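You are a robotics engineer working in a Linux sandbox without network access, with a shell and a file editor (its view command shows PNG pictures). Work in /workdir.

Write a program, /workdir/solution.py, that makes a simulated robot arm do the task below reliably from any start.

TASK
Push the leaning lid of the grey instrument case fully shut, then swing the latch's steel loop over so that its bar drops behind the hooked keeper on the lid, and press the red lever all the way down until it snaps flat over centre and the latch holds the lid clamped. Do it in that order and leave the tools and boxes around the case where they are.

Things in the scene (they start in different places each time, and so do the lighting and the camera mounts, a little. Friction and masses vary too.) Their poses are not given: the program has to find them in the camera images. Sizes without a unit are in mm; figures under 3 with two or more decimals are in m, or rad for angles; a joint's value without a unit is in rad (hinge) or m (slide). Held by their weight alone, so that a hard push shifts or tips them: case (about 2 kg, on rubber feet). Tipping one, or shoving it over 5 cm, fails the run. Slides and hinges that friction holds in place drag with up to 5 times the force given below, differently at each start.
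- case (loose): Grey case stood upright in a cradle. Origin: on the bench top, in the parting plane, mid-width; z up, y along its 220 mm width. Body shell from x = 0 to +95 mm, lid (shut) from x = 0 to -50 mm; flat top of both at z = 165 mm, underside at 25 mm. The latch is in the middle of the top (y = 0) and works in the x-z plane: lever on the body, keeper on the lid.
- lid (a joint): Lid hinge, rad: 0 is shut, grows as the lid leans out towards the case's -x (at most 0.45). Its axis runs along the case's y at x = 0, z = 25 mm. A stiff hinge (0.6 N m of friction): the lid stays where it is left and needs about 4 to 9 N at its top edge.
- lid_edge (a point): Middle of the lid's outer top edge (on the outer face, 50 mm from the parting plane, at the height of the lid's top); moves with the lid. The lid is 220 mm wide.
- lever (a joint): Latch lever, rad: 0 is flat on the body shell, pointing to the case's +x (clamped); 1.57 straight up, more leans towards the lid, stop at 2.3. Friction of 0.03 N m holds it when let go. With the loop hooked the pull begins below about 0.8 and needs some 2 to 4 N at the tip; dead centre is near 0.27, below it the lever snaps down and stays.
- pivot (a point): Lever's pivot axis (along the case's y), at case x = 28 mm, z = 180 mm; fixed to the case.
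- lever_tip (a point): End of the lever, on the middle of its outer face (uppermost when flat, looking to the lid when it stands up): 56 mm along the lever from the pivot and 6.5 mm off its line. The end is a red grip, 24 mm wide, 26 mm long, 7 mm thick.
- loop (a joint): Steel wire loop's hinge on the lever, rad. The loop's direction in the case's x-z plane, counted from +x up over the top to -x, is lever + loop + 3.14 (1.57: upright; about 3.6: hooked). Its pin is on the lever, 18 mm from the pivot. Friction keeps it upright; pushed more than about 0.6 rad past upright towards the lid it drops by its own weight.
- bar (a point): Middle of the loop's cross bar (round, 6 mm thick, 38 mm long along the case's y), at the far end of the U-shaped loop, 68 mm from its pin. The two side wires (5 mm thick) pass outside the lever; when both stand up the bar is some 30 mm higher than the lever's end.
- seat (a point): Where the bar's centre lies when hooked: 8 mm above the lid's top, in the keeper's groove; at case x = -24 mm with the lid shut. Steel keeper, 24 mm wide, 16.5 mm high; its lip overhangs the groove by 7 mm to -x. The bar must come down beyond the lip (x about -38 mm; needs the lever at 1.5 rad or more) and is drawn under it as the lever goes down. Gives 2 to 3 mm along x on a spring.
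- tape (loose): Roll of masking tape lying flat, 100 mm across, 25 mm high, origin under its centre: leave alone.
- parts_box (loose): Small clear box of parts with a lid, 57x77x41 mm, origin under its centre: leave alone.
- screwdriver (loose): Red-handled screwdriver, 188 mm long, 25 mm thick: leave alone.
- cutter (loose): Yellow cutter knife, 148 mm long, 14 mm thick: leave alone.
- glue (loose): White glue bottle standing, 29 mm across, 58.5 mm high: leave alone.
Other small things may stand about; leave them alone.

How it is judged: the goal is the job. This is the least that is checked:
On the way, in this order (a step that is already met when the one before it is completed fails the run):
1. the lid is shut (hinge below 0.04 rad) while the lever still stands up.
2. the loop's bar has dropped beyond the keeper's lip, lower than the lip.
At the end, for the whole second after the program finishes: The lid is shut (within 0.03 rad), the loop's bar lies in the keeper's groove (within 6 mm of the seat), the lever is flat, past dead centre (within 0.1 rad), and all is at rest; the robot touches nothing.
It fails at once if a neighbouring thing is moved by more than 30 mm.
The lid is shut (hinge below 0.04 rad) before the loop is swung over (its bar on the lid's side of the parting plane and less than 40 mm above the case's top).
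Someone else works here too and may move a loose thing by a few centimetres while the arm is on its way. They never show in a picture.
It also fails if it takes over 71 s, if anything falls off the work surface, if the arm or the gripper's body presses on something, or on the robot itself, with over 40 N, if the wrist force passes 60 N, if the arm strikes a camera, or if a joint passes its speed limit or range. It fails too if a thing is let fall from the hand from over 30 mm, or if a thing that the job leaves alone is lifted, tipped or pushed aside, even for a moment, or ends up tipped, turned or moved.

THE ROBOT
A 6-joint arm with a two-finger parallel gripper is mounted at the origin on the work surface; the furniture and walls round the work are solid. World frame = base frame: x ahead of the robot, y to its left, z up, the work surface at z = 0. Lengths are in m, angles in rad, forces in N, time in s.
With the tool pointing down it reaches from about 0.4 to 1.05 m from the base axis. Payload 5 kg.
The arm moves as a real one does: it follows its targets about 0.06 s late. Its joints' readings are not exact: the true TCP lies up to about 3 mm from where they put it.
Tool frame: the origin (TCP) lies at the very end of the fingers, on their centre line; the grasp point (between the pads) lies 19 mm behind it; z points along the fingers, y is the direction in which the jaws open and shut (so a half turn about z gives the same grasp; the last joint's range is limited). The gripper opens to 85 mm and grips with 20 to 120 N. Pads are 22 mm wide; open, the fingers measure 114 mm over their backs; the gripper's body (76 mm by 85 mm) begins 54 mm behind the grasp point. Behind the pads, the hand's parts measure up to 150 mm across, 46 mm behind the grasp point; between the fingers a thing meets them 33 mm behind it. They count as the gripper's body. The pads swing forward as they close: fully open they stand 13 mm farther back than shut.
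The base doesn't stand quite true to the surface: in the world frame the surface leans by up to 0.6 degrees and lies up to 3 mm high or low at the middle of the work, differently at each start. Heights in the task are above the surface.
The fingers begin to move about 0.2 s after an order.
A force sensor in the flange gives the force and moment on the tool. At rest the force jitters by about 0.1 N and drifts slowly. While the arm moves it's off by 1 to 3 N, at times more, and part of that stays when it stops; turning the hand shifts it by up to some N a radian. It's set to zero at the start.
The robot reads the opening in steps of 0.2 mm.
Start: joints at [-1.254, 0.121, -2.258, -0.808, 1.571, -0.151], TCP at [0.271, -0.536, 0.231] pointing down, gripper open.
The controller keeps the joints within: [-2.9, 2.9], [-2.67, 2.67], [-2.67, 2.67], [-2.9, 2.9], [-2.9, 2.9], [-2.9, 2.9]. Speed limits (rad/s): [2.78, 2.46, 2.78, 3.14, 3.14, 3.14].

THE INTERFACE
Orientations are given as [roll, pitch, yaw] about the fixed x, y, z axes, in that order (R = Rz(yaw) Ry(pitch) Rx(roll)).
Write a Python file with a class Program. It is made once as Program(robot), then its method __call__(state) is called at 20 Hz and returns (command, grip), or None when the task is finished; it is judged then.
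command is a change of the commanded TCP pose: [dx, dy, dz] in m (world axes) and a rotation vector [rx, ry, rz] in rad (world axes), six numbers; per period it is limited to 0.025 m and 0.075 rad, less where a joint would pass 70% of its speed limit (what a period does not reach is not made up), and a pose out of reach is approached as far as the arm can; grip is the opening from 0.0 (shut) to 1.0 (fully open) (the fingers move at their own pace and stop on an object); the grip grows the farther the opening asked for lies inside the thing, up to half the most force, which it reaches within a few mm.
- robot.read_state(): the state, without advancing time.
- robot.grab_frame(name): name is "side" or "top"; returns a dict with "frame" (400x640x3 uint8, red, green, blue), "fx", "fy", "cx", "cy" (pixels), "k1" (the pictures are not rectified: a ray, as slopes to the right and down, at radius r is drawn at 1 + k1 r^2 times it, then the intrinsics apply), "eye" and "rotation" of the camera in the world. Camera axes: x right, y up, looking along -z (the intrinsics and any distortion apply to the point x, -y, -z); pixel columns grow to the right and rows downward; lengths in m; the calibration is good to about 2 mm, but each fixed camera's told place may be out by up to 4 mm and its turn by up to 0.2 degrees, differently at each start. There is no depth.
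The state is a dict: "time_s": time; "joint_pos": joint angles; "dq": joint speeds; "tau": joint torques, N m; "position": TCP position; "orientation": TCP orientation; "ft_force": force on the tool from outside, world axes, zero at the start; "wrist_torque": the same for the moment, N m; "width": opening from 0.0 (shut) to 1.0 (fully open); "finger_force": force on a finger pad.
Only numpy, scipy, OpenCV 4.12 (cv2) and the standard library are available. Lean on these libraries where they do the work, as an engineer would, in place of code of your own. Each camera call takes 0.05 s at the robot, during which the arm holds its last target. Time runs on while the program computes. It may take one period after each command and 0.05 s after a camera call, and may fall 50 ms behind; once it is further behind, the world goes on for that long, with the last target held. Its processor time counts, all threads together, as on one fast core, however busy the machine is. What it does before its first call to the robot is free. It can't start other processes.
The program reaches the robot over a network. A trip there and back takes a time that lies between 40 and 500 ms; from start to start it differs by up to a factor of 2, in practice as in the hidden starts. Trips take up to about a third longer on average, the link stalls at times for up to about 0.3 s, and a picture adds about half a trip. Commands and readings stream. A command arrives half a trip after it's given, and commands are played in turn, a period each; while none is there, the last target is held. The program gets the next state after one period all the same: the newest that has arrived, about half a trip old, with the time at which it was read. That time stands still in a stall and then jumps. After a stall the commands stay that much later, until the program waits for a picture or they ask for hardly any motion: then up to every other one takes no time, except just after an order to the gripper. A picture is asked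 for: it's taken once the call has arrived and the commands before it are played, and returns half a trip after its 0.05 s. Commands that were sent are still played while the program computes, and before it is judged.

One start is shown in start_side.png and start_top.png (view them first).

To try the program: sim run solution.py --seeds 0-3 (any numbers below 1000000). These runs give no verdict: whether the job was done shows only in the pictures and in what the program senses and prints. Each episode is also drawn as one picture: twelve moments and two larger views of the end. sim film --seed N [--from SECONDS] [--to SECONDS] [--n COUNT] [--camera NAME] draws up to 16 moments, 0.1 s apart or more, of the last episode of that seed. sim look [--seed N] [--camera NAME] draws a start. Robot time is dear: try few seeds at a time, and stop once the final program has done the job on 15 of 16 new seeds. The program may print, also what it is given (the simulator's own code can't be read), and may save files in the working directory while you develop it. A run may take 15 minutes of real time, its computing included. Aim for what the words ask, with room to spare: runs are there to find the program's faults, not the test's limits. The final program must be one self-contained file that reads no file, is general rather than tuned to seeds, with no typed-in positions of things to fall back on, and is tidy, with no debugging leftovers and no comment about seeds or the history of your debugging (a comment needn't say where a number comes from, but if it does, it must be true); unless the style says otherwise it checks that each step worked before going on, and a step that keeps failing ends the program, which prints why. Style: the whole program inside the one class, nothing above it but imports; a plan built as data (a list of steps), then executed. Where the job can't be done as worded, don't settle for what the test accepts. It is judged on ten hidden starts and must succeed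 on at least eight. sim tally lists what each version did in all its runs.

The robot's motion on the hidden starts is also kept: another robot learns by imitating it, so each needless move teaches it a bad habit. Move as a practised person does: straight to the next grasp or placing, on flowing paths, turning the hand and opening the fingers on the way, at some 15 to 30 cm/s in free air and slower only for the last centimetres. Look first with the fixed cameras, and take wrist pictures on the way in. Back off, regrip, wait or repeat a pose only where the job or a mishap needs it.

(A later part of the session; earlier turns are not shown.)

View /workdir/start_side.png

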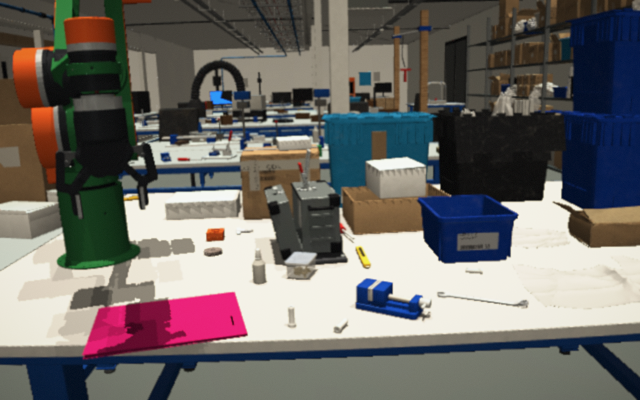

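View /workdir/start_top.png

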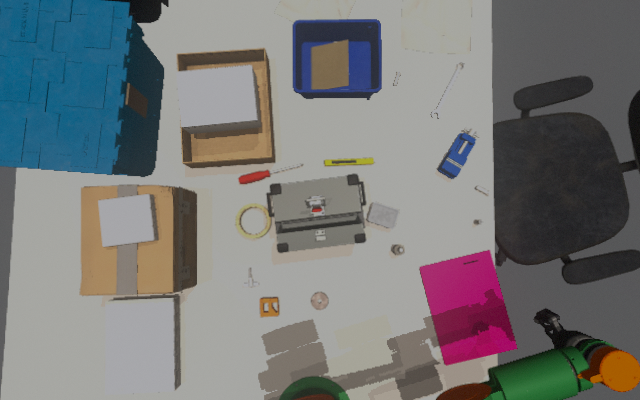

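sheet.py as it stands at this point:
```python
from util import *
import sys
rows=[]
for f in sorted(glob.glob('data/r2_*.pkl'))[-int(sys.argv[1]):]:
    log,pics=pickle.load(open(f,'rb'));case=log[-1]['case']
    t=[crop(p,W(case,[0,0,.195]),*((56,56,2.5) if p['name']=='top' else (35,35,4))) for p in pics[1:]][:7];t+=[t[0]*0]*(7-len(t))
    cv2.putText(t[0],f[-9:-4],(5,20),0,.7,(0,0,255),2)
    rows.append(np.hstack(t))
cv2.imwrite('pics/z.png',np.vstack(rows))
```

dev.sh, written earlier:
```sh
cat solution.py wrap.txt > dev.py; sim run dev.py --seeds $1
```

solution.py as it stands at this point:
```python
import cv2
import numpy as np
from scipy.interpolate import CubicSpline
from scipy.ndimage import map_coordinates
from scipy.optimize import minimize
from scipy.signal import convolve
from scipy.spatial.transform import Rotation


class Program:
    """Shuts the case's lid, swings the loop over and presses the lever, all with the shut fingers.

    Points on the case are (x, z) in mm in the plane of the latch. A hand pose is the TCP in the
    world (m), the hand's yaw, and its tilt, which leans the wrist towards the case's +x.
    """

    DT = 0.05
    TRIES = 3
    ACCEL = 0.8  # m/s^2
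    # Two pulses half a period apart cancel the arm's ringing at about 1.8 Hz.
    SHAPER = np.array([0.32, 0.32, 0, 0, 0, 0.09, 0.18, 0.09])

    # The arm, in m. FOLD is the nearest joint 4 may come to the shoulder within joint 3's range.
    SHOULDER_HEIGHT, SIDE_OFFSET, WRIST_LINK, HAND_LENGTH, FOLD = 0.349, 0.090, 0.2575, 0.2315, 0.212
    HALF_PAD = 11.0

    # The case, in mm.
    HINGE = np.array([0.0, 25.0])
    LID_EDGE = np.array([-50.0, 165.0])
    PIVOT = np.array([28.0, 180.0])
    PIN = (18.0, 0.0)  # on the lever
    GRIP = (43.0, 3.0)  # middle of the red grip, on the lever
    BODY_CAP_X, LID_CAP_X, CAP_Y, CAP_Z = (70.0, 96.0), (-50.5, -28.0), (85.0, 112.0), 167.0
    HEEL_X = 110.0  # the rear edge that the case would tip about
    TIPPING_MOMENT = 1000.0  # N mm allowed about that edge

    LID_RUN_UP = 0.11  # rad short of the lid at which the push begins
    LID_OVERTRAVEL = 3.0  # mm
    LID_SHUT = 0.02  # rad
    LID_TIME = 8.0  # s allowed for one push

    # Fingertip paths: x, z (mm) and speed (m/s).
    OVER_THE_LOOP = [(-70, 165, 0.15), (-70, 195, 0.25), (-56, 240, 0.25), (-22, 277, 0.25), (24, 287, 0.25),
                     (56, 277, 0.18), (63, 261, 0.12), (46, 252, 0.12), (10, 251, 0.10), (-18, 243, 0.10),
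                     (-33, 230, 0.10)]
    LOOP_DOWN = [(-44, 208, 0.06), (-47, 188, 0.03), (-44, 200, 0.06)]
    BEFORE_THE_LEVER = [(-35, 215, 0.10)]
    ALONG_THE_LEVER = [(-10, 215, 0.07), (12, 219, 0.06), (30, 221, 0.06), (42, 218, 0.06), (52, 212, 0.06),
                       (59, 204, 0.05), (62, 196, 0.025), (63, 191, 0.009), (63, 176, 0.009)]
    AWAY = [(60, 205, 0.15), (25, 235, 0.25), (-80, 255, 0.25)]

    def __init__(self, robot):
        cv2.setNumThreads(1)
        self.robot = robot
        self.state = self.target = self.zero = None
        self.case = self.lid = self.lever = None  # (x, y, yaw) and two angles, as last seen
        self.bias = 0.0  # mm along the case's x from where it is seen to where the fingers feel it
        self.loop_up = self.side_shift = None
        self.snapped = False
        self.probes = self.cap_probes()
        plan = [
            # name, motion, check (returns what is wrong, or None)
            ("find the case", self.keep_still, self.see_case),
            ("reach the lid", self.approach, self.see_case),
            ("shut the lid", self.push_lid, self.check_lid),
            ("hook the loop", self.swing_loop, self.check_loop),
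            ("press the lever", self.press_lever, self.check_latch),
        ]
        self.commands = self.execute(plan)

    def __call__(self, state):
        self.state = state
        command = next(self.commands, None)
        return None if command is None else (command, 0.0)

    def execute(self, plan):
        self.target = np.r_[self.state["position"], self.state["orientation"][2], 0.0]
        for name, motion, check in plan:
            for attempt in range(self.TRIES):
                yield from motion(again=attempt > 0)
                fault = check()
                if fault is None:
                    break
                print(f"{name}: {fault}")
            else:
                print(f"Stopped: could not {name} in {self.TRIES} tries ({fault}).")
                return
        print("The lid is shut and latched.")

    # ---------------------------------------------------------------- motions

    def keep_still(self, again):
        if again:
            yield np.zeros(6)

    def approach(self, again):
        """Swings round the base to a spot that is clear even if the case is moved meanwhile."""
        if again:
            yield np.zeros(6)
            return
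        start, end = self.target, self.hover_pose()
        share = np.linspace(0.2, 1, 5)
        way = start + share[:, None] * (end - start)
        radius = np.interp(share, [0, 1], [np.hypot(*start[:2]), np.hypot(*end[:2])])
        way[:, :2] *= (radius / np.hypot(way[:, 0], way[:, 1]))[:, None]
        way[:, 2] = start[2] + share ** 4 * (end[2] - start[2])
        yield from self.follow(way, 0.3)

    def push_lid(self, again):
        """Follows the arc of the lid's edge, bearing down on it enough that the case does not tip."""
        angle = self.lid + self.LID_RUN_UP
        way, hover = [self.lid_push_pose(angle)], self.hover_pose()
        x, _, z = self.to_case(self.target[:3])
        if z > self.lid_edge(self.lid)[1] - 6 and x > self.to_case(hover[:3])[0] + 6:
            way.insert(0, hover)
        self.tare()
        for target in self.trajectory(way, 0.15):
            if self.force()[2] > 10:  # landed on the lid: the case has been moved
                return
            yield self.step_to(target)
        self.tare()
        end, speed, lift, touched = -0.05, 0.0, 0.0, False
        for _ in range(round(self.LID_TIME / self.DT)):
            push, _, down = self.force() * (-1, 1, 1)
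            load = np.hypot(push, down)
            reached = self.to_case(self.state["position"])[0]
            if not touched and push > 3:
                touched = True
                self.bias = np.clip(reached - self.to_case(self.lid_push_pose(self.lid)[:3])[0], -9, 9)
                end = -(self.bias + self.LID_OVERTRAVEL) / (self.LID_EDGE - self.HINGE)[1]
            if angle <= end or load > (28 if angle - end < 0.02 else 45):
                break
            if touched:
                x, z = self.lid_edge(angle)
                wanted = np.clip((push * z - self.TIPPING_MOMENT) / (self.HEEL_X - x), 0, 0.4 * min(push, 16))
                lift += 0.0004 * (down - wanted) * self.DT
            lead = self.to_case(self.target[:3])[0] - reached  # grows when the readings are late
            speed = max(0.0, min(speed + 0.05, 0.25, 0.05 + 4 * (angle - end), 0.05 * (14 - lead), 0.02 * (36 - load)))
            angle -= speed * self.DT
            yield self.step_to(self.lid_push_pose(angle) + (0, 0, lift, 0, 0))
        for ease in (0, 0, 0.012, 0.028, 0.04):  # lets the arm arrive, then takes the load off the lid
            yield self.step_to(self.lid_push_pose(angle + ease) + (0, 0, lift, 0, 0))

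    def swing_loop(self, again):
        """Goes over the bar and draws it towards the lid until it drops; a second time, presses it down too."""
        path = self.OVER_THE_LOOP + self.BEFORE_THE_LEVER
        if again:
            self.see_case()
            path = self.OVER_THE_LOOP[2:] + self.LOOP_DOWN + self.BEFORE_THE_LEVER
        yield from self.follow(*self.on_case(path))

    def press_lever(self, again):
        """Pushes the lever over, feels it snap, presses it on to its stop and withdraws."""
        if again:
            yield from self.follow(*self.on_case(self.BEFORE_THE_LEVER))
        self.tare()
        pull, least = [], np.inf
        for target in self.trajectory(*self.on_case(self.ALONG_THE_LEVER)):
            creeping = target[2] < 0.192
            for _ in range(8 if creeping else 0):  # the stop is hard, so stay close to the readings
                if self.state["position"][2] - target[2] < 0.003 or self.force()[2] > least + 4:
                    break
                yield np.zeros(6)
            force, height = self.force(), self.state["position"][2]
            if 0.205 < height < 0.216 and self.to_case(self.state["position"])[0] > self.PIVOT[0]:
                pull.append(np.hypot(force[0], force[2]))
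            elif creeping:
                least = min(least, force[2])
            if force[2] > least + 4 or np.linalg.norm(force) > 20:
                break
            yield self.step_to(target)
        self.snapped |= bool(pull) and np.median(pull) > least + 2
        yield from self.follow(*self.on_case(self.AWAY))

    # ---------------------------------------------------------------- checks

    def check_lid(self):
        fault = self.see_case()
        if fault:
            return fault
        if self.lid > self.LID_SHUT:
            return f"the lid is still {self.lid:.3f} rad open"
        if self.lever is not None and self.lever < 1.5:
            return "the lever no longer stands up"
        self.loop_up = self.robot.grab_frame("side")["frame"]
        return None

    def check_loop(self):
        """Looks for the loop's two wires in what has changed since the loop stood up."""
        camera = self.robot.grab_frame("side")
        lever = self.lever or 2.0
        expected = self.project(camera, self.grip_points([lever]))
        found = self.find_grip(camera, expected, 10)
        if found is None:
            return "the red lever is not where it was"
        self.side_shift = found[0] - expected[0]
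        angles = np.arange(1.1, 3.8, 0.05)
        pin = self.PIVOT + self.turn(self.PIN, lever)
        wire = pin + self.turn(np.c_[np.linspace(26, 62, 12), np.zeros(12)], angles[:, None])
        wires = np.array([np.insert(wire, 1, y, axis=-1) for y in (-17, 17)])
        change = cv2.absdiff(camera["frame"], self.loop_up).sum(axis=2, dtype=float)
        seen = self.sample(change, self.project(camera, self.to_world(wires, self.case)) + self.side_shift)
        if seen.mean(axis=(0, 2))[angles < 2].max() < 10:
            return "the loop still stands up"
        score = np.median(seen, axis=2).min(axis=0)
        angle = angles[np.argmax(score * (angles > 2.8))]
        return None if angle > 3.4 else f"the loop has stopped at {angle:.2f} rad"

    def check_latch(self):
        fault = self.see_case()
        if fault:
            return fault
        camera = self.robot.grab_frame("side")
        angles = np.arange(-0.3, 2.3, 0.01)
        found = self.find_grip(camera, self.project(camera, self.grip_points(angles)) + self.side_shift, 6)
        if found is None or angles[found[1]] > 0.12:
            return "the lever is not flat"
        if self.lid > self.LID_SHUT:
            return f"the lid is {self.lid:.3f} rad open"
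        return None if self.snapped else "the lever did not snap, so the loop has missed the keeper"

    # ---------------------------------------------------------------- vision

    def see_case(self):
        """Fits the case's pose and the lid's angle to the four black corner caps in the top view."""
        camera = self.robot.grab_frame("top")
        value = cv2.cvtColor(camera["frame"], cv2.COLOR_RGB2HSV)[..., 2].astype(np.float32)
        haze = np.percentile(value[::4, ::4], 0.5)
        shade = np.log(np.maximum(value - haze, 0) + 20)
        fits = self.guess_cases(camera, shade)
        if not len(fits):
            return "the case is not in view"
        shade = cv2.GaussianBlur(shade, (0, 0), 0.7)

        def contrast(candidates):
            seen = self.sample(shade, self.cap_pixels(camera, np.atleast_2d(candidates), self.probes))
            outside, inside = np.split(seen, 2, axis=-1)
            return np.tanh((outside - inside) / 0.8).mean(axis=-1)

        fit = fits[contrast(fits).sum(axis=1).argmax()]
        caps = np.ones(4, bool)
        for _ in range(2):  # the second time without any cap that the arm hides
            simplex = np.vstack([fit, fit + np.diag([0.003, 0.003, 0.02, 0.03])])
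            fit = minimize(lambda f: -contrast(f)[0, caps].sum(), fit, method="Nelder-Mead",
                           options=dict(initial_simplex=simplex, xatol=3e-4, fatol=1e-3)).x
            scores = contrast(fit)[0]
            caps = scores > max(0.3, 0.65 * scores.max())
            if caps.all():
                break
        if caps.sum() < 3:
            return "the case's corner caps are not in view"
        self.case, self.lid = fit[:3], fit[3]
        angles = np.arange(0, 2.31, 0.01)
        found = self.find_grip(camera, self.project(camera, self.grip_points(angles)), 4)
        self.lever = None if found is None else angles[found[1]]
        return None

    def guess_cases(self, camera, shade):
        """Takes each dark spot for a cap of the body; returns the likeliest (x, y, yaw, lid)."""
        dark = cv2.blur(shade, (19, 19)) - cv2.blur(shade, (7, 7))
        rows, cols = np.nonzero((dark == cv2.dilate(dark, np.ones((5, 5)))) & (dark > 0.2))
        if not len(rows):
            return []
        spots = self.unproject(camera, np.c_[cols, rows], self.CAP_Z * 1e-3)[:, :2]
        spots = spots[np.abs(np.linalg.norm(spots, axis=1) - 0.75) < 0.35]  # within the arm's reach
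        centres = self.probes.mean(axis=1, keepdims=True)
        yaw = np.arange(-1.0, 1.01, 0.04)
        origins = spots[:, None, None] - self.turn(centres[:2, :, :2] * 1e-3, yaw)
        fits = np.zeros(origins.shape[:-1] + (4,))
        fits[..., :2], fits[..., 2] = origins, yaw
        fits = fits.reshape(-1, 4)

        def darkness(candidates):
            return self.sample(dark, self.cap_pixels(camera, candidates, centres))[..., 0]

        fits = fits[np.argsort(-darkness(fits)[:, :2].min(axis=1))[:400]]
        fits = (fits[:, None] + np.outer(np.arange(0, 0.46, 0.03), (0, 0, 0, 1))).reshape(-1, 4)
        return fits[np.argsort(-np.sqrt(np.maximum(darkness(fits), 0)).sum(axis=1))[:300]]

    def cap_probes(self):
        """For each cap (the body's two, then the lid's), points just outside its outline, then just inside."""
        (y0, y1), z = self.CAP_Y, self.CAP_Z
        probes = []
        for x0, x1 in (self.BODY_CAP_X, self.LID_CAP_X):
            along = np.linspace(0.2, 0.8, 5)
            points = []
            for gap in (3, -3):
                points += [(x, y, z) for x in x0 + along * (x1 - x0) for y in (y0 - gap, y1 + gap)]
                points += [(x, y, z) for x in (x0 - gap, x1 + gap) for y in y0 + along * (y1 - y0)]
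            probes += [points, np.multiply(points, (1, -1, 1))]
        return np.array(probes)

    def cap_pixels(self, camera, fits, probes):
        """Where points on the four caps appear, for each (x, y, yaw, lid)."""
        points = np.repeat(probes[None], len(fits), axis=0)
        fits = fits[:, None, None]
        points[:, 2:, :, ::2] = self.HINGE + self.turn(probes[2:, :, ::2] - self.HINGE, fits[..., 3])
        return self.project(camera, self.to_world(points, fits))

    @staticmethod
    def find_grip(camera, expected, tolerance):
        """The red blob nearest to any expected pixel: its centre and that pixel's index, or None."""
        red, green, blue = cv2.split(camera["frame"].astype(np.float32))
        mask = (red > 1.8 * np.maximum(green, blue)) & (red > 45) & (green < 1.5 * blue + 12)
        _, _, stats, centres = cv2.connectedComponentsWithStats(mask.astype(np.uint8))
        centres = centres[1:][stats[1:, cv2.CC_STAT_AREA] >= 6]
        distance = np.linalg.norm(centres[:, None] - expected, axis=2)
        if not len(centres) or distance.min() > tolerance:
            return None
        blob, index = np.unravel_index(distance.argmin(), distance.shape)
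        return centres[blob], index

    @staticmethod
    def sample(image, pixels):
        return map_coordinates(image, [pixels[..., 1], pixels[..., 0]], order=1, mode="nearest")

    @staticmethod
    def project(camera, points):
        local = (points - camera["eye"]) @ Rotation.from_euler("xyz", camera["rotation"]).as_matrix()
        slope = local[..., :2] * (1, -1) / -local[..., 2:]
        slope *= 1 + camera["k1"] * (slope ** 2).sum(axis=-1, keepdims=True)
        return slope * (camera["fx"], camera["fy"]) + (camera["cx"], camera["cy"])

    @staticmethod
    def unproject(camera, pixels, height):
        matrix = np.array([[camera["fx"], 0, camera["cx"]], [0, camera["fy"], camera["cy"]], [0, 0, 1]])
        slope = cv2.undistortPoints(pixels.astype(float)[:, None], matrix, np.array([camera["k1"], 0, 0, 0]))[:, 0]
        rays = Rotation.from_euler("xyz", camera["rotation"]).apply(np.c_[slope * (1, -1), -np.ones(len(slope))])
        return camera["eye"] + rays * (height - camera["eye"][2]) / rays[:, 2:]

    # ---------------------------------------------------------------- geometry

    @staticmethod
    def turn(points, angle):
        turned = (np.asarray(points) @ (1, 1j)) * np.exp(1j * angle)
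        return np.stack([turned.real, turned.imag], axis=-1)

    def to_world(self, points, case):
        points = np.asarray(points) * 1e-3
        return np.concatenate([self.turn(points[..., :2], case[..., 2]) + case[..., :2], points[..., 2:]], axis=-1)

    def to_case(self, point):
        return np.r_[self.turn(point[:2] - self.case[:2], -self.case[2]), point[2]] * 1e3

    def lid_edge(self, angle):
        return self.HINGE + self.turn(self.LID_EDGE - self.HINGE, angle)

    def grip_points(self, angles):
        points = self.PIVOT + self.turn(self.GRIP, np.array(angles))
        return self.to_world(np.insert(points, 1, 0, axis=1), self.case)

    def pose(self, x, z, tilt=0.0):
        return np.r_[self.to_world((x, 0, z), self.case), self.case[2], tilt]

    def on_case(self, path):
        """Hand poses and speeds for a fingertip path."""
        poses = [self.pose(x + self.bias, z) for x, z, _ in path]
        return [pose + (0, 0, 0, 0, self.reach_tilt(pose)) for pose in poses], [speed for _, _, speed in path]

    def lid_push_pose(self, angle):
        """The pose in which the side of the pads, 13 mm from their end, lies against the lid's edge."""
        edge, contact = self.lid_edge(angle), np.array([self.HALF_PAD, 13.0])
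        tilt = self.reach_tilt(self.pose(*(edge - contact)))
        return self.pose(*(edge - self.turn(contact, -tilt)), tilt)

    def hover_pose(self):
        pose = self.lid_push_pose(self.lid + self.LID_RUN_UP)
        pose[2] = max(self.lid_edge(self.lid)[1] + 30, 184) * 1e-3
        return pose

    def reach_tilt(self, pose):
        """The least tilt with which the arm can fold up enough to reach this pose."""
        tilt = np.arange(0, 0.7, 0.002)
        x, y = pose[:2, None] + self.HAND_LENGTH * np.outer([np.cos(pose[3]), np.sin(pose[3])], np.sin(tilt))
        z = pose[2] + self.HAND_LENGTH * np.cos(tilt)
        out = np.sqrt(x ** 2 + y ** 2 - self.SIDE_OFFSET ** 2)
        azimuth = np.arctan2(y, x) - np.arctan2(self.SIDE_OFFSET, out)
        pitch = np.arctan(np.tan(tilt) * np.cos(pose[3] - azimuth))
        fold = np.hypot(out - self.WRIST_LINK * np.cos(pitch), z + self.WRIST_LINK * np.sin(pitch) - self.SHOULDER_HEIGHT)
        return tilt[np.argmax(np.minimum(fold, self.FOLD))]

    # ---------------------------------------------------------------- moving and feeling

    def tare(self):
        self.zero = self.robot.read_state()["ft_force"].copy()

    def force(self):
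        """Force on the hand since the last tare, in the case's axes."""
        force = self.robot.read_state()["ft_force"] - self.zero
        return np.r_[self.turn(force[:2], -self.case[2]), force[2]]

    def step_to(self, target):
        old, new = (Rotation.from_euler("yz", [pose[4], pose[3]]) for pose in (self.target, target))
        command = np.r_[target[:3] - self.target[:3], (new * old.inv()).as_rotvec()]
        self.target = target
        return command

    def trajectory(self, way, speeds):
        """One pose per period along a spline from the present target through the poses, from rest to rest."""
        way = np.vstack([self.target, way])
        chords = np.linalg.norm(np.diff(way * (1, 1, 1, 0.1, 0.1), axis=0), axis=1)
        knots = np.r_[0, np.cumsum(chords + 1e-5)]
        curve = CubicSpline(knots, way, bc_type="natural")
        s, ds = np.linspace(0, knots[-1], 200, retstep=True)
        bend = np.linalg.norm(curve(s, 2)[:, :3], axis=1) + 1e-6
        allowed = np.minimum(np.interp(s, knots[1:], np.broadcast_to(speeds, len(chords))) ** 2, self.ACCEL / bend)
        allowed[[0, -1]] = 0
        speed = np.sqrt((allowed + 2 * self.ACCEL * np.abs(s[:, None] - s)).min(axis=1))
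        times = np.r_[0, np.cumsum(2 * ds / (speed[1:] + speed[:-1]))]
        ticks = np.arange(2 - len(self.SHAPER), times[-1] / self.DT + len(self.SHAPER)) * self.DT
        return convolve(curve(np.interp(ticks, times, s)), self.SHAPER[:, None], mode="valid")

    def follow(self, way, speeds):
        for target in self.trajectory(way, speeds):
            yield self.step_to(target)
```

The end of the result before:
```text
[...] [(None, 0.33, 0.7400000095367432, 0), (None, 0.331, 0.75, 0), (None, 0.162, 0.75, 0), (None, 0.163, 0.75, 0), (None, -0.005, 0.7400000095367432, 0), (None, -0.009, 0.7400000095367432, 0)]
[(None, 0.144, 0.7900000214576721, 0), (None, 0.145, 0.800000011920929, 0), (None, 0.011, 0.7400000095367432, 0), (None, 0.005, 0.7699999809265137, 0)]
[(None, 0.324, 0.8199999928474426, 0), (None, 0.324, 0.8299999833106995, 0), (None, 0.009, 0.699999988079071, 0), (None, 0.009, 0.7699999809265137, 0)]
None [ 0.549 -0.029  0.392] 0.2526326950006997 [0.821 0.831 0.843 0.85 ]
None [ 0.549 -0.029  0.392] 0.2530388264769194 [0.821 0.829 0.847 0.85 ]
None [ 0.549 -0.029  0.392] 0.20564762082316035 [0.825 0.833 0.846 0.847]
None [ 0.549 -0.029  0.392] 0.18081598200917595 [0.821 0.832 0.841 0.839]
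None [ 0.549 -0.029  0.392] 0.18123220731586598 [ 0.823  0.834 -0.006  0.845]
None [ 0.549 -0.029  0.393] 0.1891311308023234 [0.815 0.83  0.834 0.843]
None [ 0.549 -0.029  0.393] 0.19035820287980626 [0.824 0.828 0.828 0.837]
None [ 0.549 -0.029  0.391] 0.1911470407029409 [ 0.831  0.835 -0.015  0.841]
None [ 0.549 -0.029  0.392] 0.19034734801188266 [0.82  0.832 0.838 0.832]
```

```bash
cd /workdir; sed -i 's/BEFORE_THE_LEVER = \[(-35, 215, 0.10)\]/BEFORE_THE_LEVER = [(-36, 211, 0.10)]/; s/\[(-10, 215, 0.07), (12, 219, 0.06), (30, 221, 0.06)/[(-12, 211, 0.07), (12, 217, 0.06), (30, 220, 0.06)/' solution.py; bash dev.sh 5,6,112-115 | grep -v drawn; python3 sheet.py 6
```

View /workdir/pics/z.png

```text
seed 5: ran (16.81 s, 0.05 s of it while the program computed)
  peaks (forces smoothed over 0.04 s; joint_speed as a share of its limit): {'wrist_N': 35.66, 'joint_speed': 0.32}
  printed:
      see [0.5358 0.0034 0.0009] lid 0.330 lever 1.87
      approach t=3.0 Fmax=0 q3=-2.569 bias=0.0
      see [0.5357 0.0034 0.0009] lid 0.331 lever 1.87
      push_lid t=6.7 Fmax=36 q3=-2.629 bias=-0.1
      see [0.5361 0.0035 0.001 ] lid -0.005 lever 1.88
      swing_loop t=10.1 Fmax=13 q3=-2.624 bias=-0.1
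      press_lever t=15.1 Fmax=30 q3=-2.565 bias=-0.1
      see [ 5.36e-01  3.40e-03 -3.00e-04] lid -0.009 lever 0.03
    The lid is shut and latched.
    data/r2_1799214466563418870.pkl
seed 6: ran (16.0 s, 0.1 s of it while the program computed)
  peaks (forces smoothed over 0.04 s; joint_speed as a share of its limit): {'wrist_N': 34.02, 'joint_speed': 0.3}
  printed:
      see [0.5507 0.0577 0.3365] lid 0.217 lever 1.79
      approach t=3.0 Fmax=0 q3=-2.587 bias=0.0
      see [0.5507 0.0577 0.3361] lid 0.218 lever 1.79
      push_lid t=6.2 Fmax=36 q3=-2.626 bias=-1.2
      see [0.5514 0.0575 0.3361] lid 0.006 lever 1.79
      swing_loop t=9.4 Fmax=29 q3=-2.588 bias=-1.2
      press_lever t=14.2 Fmax=33 q3=-2.523 bias=-1.2
      see [0.5514 0.0576 0.3354] lid 0.008 lever 0.07
    The lid is shut and latched.
    data/r2_1799214465798535753.pkl
seed 112: ran (16.4 s, 0.15 s of it while the program computed)
  peaks (forces smoothed over 0.04 s; joint_speed as a share of its limit): {'wrist_N': 29.09, 'joint_speed': 0.31}
  printed:
      see [0.5488 0.0145 0.2343] lid 0.206 lever 1.98
      approach t=3.0 Fmax=0 q3=-2.586 bias=0.0
      see [0.5488 0.0144 0.2352] lid 0.204 lever 1.97
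      push_lid t=5.9 Fmax=21 q3=-2.626 bias=-2.5
      see [0.5488 0.0145 0.2352] lid -0.004 lever 1.97
      swing_loop t=9.3 Fmax=11 q3=-2.605 bias=-2.5
      press_lever t=14.6 Fmax=30 q3=-2.536 bias=-2.5
      see [0.5488 0.0144 0.2352] lid -0.004 lever 0.04
    The lid is shut and latched.
    data/r2_1799214466653169574.pkl
seed 113: ran (14.75 s, 0.21 s of it while the program computed)
  peaks (forces smoothed over 0.04 s; joint_speed as a share of its limit): {'wrist_N': 24.57, 'joint_speed': 0.3}
  printed:
      see [ 0.5455 -0.0994  0.0986] lid 0.183 lever 1.79
      approach t=2.6 Fmax=0 q3=-2.591 bias=0.0
      see [ 0.5456 -0.0994  0.0983] lid 0.184 lever 1.79
      push_lid t=5.2 Fmax=26 q3=-2.626 bias=-6.7
      see [ 0.5457 -0.0993  0.0981] lid 0.001 lever 1.79
      swing_loop t=8.5 Fmax=7 q3=-2.598 bias=-6.7
      press_lever t=13.1 Fmax=26 q3=-2.532 bias=-6.7
      see [ 0.5455 -0.0993  0.0983] lid -0.003 lever 0.05
    The lid is shut and latched.
    data/r2_1799214463779162858.pkl
seed 114: ran (15.98 s, 0.15 s of it while the program computed)
  peaks (forces smoothed over 0.04 s; joint_speed as a share of its limit): {'wrist_N': 23.61, 'joint_speed': 0.26}
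  printed:
      see [ 0.5825 -0.1041  0.183 ] lid 0.187 lever 1.85
      approach t=2.6 Fmax=0 q3=-2.544 bias=0.0
      see [ 0.5826 -0.1041  0.183 ] lid 0.188 lever 1.86
      push_lid t=5.8 Fmax=19 q3=-2.568 bias=6.2
      see [ 0.5846 -0.1039  0.1856] lid 0.003 lever 1.86
      swing_loop t=9.1 Fmax=15 q3=-2.465 bias=6.2
      press_lever t=14.2 Fmax=26 q3=-2.410 bias=6.2
      see [ 0.5846 -0.104   0.1869] lid 0.001 lever 0.06
    The lid is shut and latched.
    data/r2_1799214479689627988.pkl
seed 115: stopped at 6.37 s: the force at the wrist passed 60 N (6.37 s, 0.05 s of it while the program computed)
  peaks (forces smoothed over 0.04 s; joint_speed as a share of its limit): {'wrist_N': 60.93, 'joint_speed': 0.25}
  printed:
      see [ 0.5839 -0.065  -0.2183] lid 0.332 lever 2.23
      approach t=2.9 Fmax=0 q3=-2.591 bias=0.0
      see [ 0.5838 -0.0649 -0.2177] lid 0.331 lever 2.22
6 run
```

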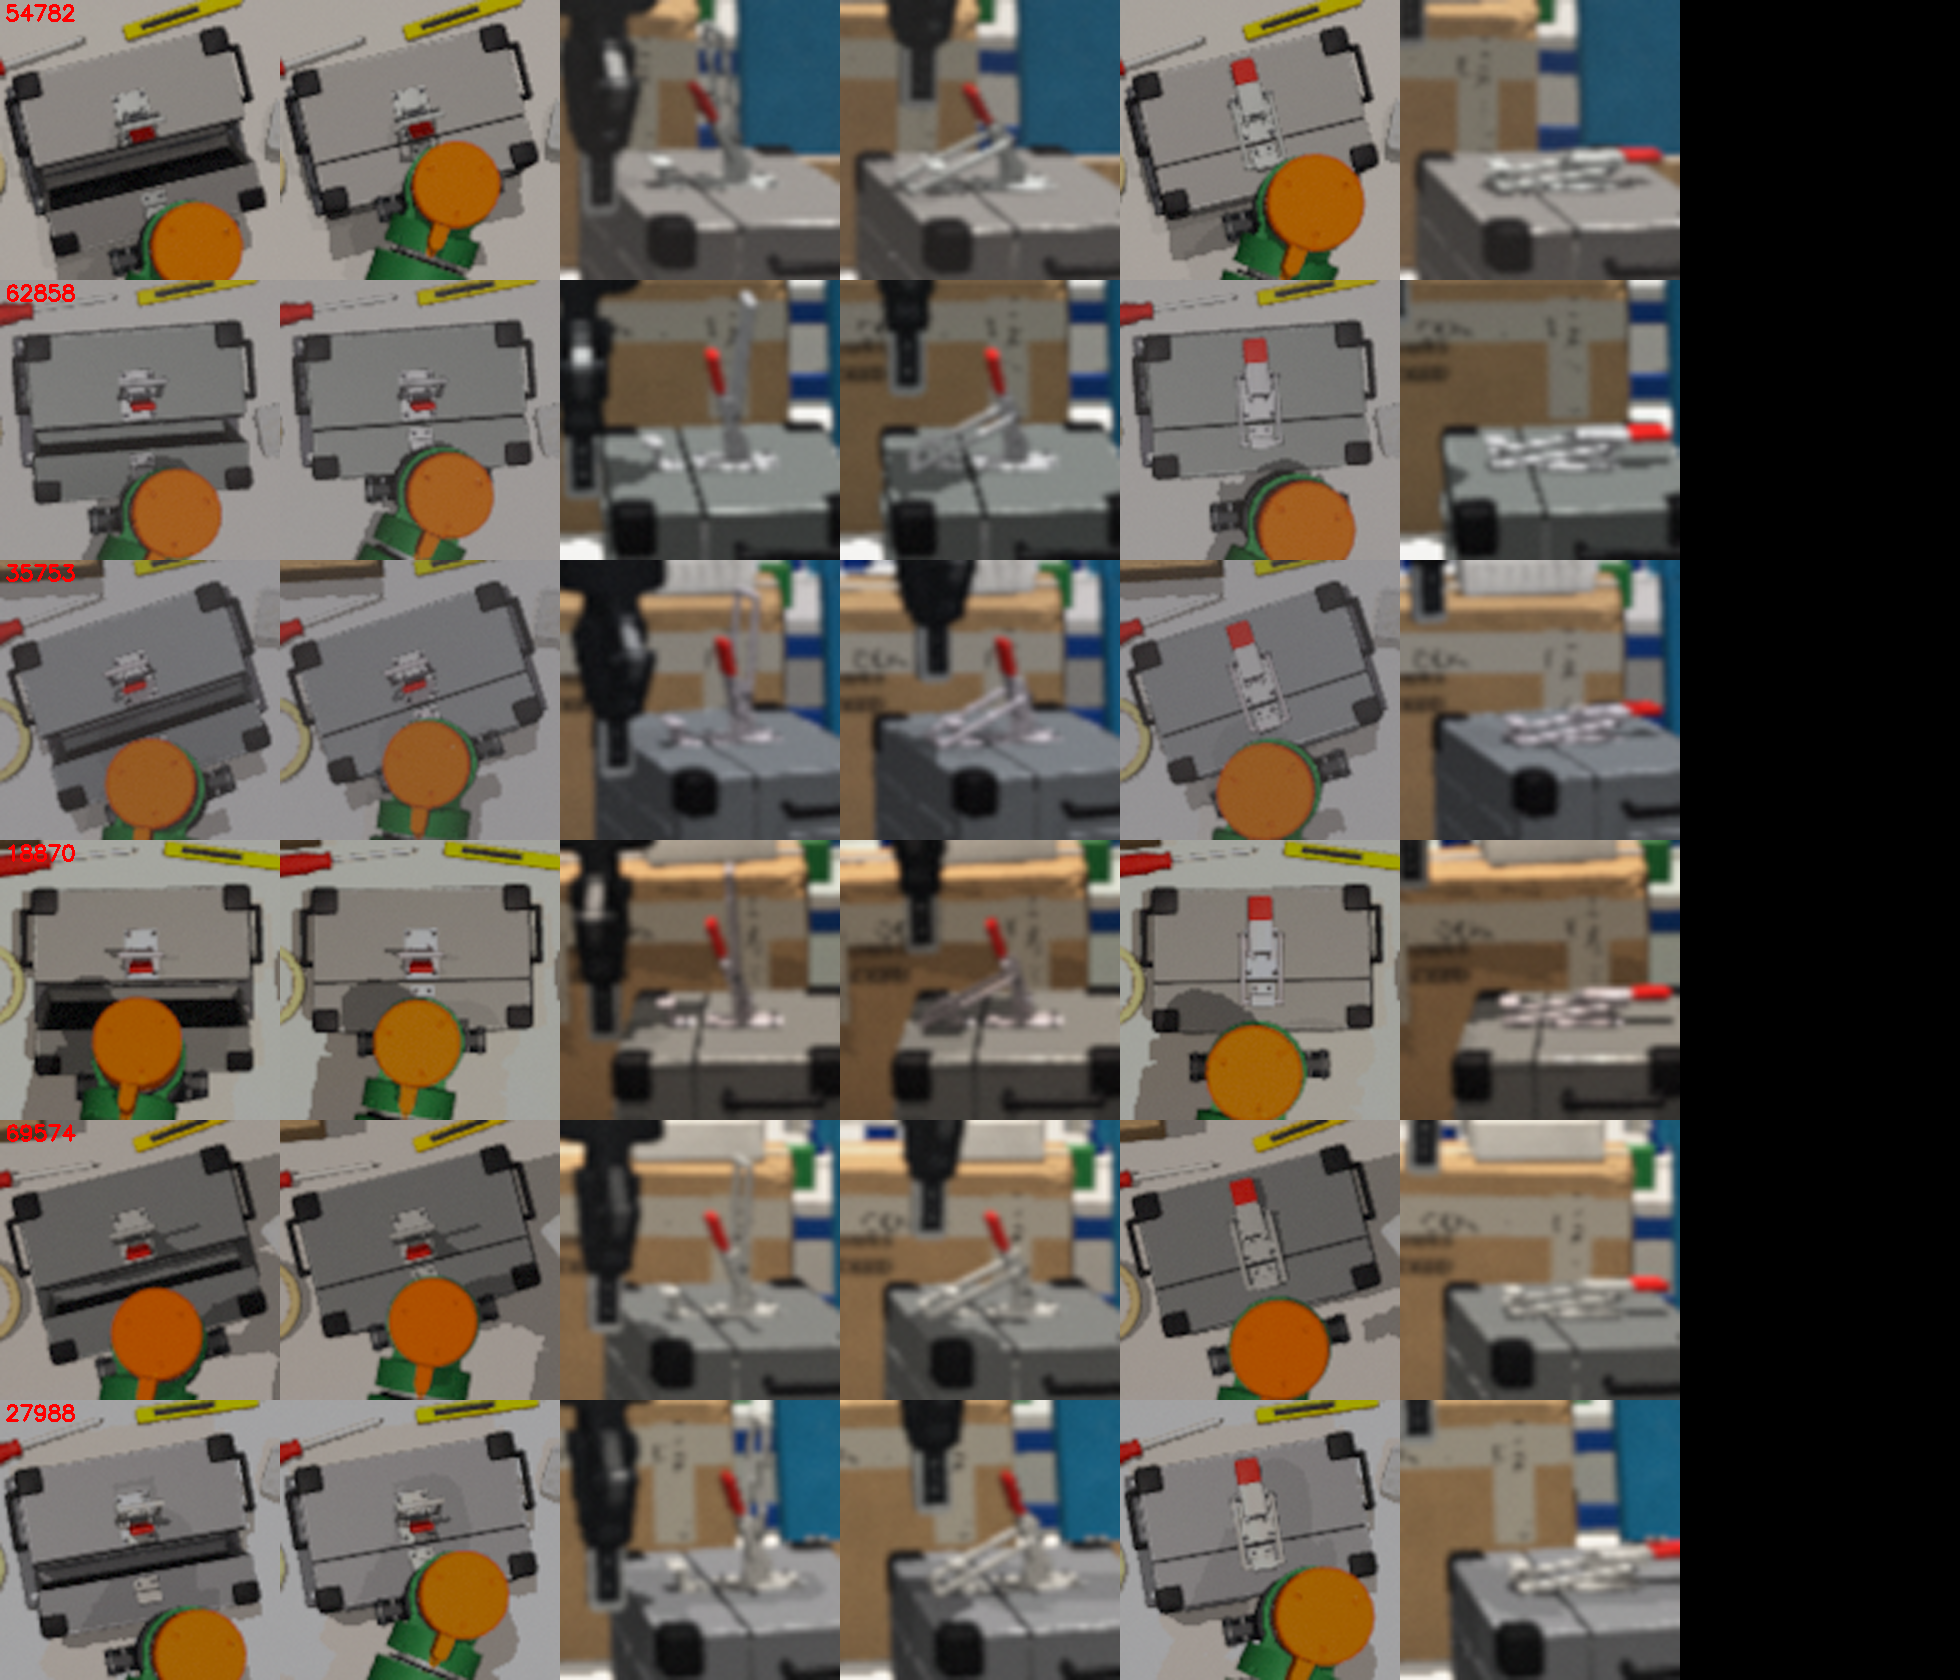

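```bash
cd /workdir; cat solution.py wrap.txt > dev.py; cat >> dev.py <<'E'
B2=Program
class Program(B2):
    def __call__(s,st):
        c=super().__call__(st)
        if s.tag=='push_lid' and st['time_s']>4.2: print('%.2f'%st['time_s'],s.to_case(s.target[:3])[::2].round(1),s.to_case(st['position'])[::2].round(1),s.force().round(1),(st['wrist_torque']).round(1),round(s.bias,1))
        return c if s.tag!='swing_loop' else None
E
sim run dev.py --seeds 115; sim film --seed 115 --from 4.8 --to 6.4 --n 12 --camera side
```

```text
seed 115: stopped at 6.37 s: the force at the wrist passed 60 N (6.37 s, 0.05 s of it while the program computed)
  peaks (forces smoothed over 0.04 s; joint_speed as a share of its limit): {'wrist_N': 60.93, 'joint_speed': 0.25}
  printed:
      see [ 0.5839 -0.065  -0.2183] lid 0.332 lever 2.23
      approach t=2.9 Fmax=0 q3=-2.591 bias=0.0
      see [ 0.5838 -0.0649 -0.2177] lid 0.331 lever 2.22
    4.24 [-114.7  119. ] [-116.2  118.1] [ 0.3 -0.2  0.6] [-0.  -0.1 -0.1] 0.0
    4.29 [-113.5  120. ] [-116.   118.4] [ 0.6 -0.3 -0.2] [-0. -0. -0.] 0.0
    4.34 [-112.1  121.2] [-115.5  119.2] [ 1.2  0.2 -0.3] [-0. -0. -0.] 0.0
    4.39 [-110.6  122.4] [-114.7  120.1] [0.2 0.3 0.2] [-0. -0. -0.] 0.0
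    4.44 [-109.2  123.6] [-114.2  120.6] [ 0.2 -0.1 -0.2] [-0. -0. -0.] 0.0
    4.49 [-107.8  124.8] [-113.2  121.7] [-0.6 -0.  -0.1] [-0. -0. -0.] 0.0
    4.54 [-106.4  126. ] [-111.4  123.4] [0.4 0.3 0.3] [-0. -0. -0.] 0.0
    4.59 [-105.   127.2] [-110.   124.5] [ 0.2 -0.3  0.8] [-0.1 -0.  -0. ] 0.0
    4.64 [-103.5  128.4] [-109.8  124.3] [ 0.5  0.  -0.1] [-0. -0. -0.] 0.0
    4.69 [-102.1  129.5] [-110.   123.6] [ 0.5  0.3 -0.3] [-0. -0. -0.] 0.0
    4.74 [-100.6  130.6] [-109.3  123.6] [ 0.2  0.5 -1.2] [-0. -0. -0.] 0.0
    4.79 [-99.1 131.8] [-107.4  124.9] [-0.5  0.4 -1.3] [-0.  0. -0.] 0.0
    4.84 [-97.6 132.8] [-104.8  127.2] [-2.4  0.8 -1.8] [ 0.1  0.6 -0. ] 0.0
    4.89 [-96.1 133.9] [-102.7  129.3] [-12.9   0.4   1.8] [ 0.6  2.3 -0. ] 1.1
    4.94 [-94.5 134.8] [-101.1  130.9] [-10.2   0.2  -1.4] [ 0.4  1.9 -0. ] 1.1
    4.99 [-93.  135.8] [-99.7 132.2] [-10.8   0.1  -0.8] [ 0.4  2.  -0. ] 1.1
    5.04 [-91.4 136.7] [-98.3 133.3] [-10.9  -1.2  -0.7] [ 0.4  2.  -0. ] 1.1
    5.09 [-89.9 137.7] [-96.9 134.2] [-10.4  -0.8  -0.7] [ 0.3  2.  -0. ] 1.1
    5.14 [-88.3 138.5] [-95.4 135.2] [-9.8 -0.5 -1.5] [ 0.4  1.9 -0.1] 1.1
    5.19 [-86.7 139.4] [-93.9 136.1] [-10.4   0.   -1.2] [ 0.4  1.9 -0. ] 1.1
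    5.24 [-85.1 140.3] [-92.3 136.9] [-10.    0.4  -0.8] [ 0.4  1.9 -0. ] 1.1
    5.29 [-83.5 141.1] [-90.8 137.8] [-9.7  0.3 -1. ] [ 0.4  1.8 -0. ] 1.1
    5.34 [-81.8 141.9] [-89.2 138.6] [-9.1  0.8 -1.6] [ 0.5  1.8 -0. ] 1.1
    5.39 [-80.2 142.7] [-87.6 139.6] [-9.8  0.7 -1.2] [ 0.5  1.8 -0. ] 1.1
    5.44 [-78.6 143.5] [-86.  140.4] [-9.   1.  -1.2] [ 0.5  1.7 -0. ] 1.1
    5.49 [-76.9 144.3] [-84.4 141.3] [-9.   1.1 -0.9] [ 0.5  1.7 -0. ] 1.1
    5.54 [-75.2 145. ] [-82.7 142.1] [-9.1  0.8 -1.3] [ 0.5  1.7 -0. ] 1.1
    5.59 [-73.5 145.7] [-81.1 143. ] [-9.6  1.1 -1.2] [ 0.5  1.7 -0. ] 1.1
    5.64 [-71.8 146.4] [-79.4 143.7] [-9.3  1.  -0.8] [ 0.5  1.7 -0. ] 1.1
    5.69 [-70.1 147.1] [-77.7 144.5] [-10.1   1.1   0.4] [ 0.5  1.8 -0. ] 1.1
    5.74 [-68.4 147.8] [-76.  145.3] [-10.2   1.    1.8] [ 0.6  1.9 -0. ] 1.1
    5.79 [-66.7 148.5] [-74.3 146.1] [-11.4   0.4   2.9] [ 0.6  2.  -0. ] 1.1
    5.84 [-65.  149.1] [-72.5 147. ] [-10.9   1.3   2.8] [ 0.6  1.9 -0. ] 1.1
    5.89 [-63.3 149.8] [-70.7 147.8] [-10.3   1.4   2.1] [ 0.6  1.7 -0. ] 1.1
    5.94 [-61.6 150.3] [-69.  148.6] [-8.9  1.4 -0.4] [ 0.6  1.6 -0. ] 1.1
    5.99 [-60.3 150.7] [-67.3 149.4] [-9.1  1.  -0.3] [ 0.5  1.5 -0. ] 1.1
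    6.04 [-59.3 151. ] [-65.5 150.3] [-8.2  1.2 -1. ] [ 0.6  1.5 -0. ] 1.1
    6.09 [-58.4 151.2] [-63.7 151. ] [-8.1  1.6 -0.4] [ 0.7  1.5 -0. ] 1.1
    6.14 [-57.8 151.4] [-62.  151.8] [-7.5  2.5 -1.1] [ 0.7  1.5 -0. ] 1.1
    6.19 [-57.2 151.5] [-60.4 152.3] [-7.9  1.7 -0.9] [ 0.6  1.5 -0. ] 1.1
    6.24 [-56.8 151.7] [-59.1 152.7] [-16.6   2.3   8.6] [ 1.   2.9 -0. ] 1.1
    6.29 [-56.8 151.7] [-58.1 153. ] [-37.6   1.2  30.9] [ 1.7  6.6 -0. ] 1.1
seed 115 drawn, picture: /workdir/pics/film_54_115.png
1 run
picture: /workdir/pics/part_0_115.png
```

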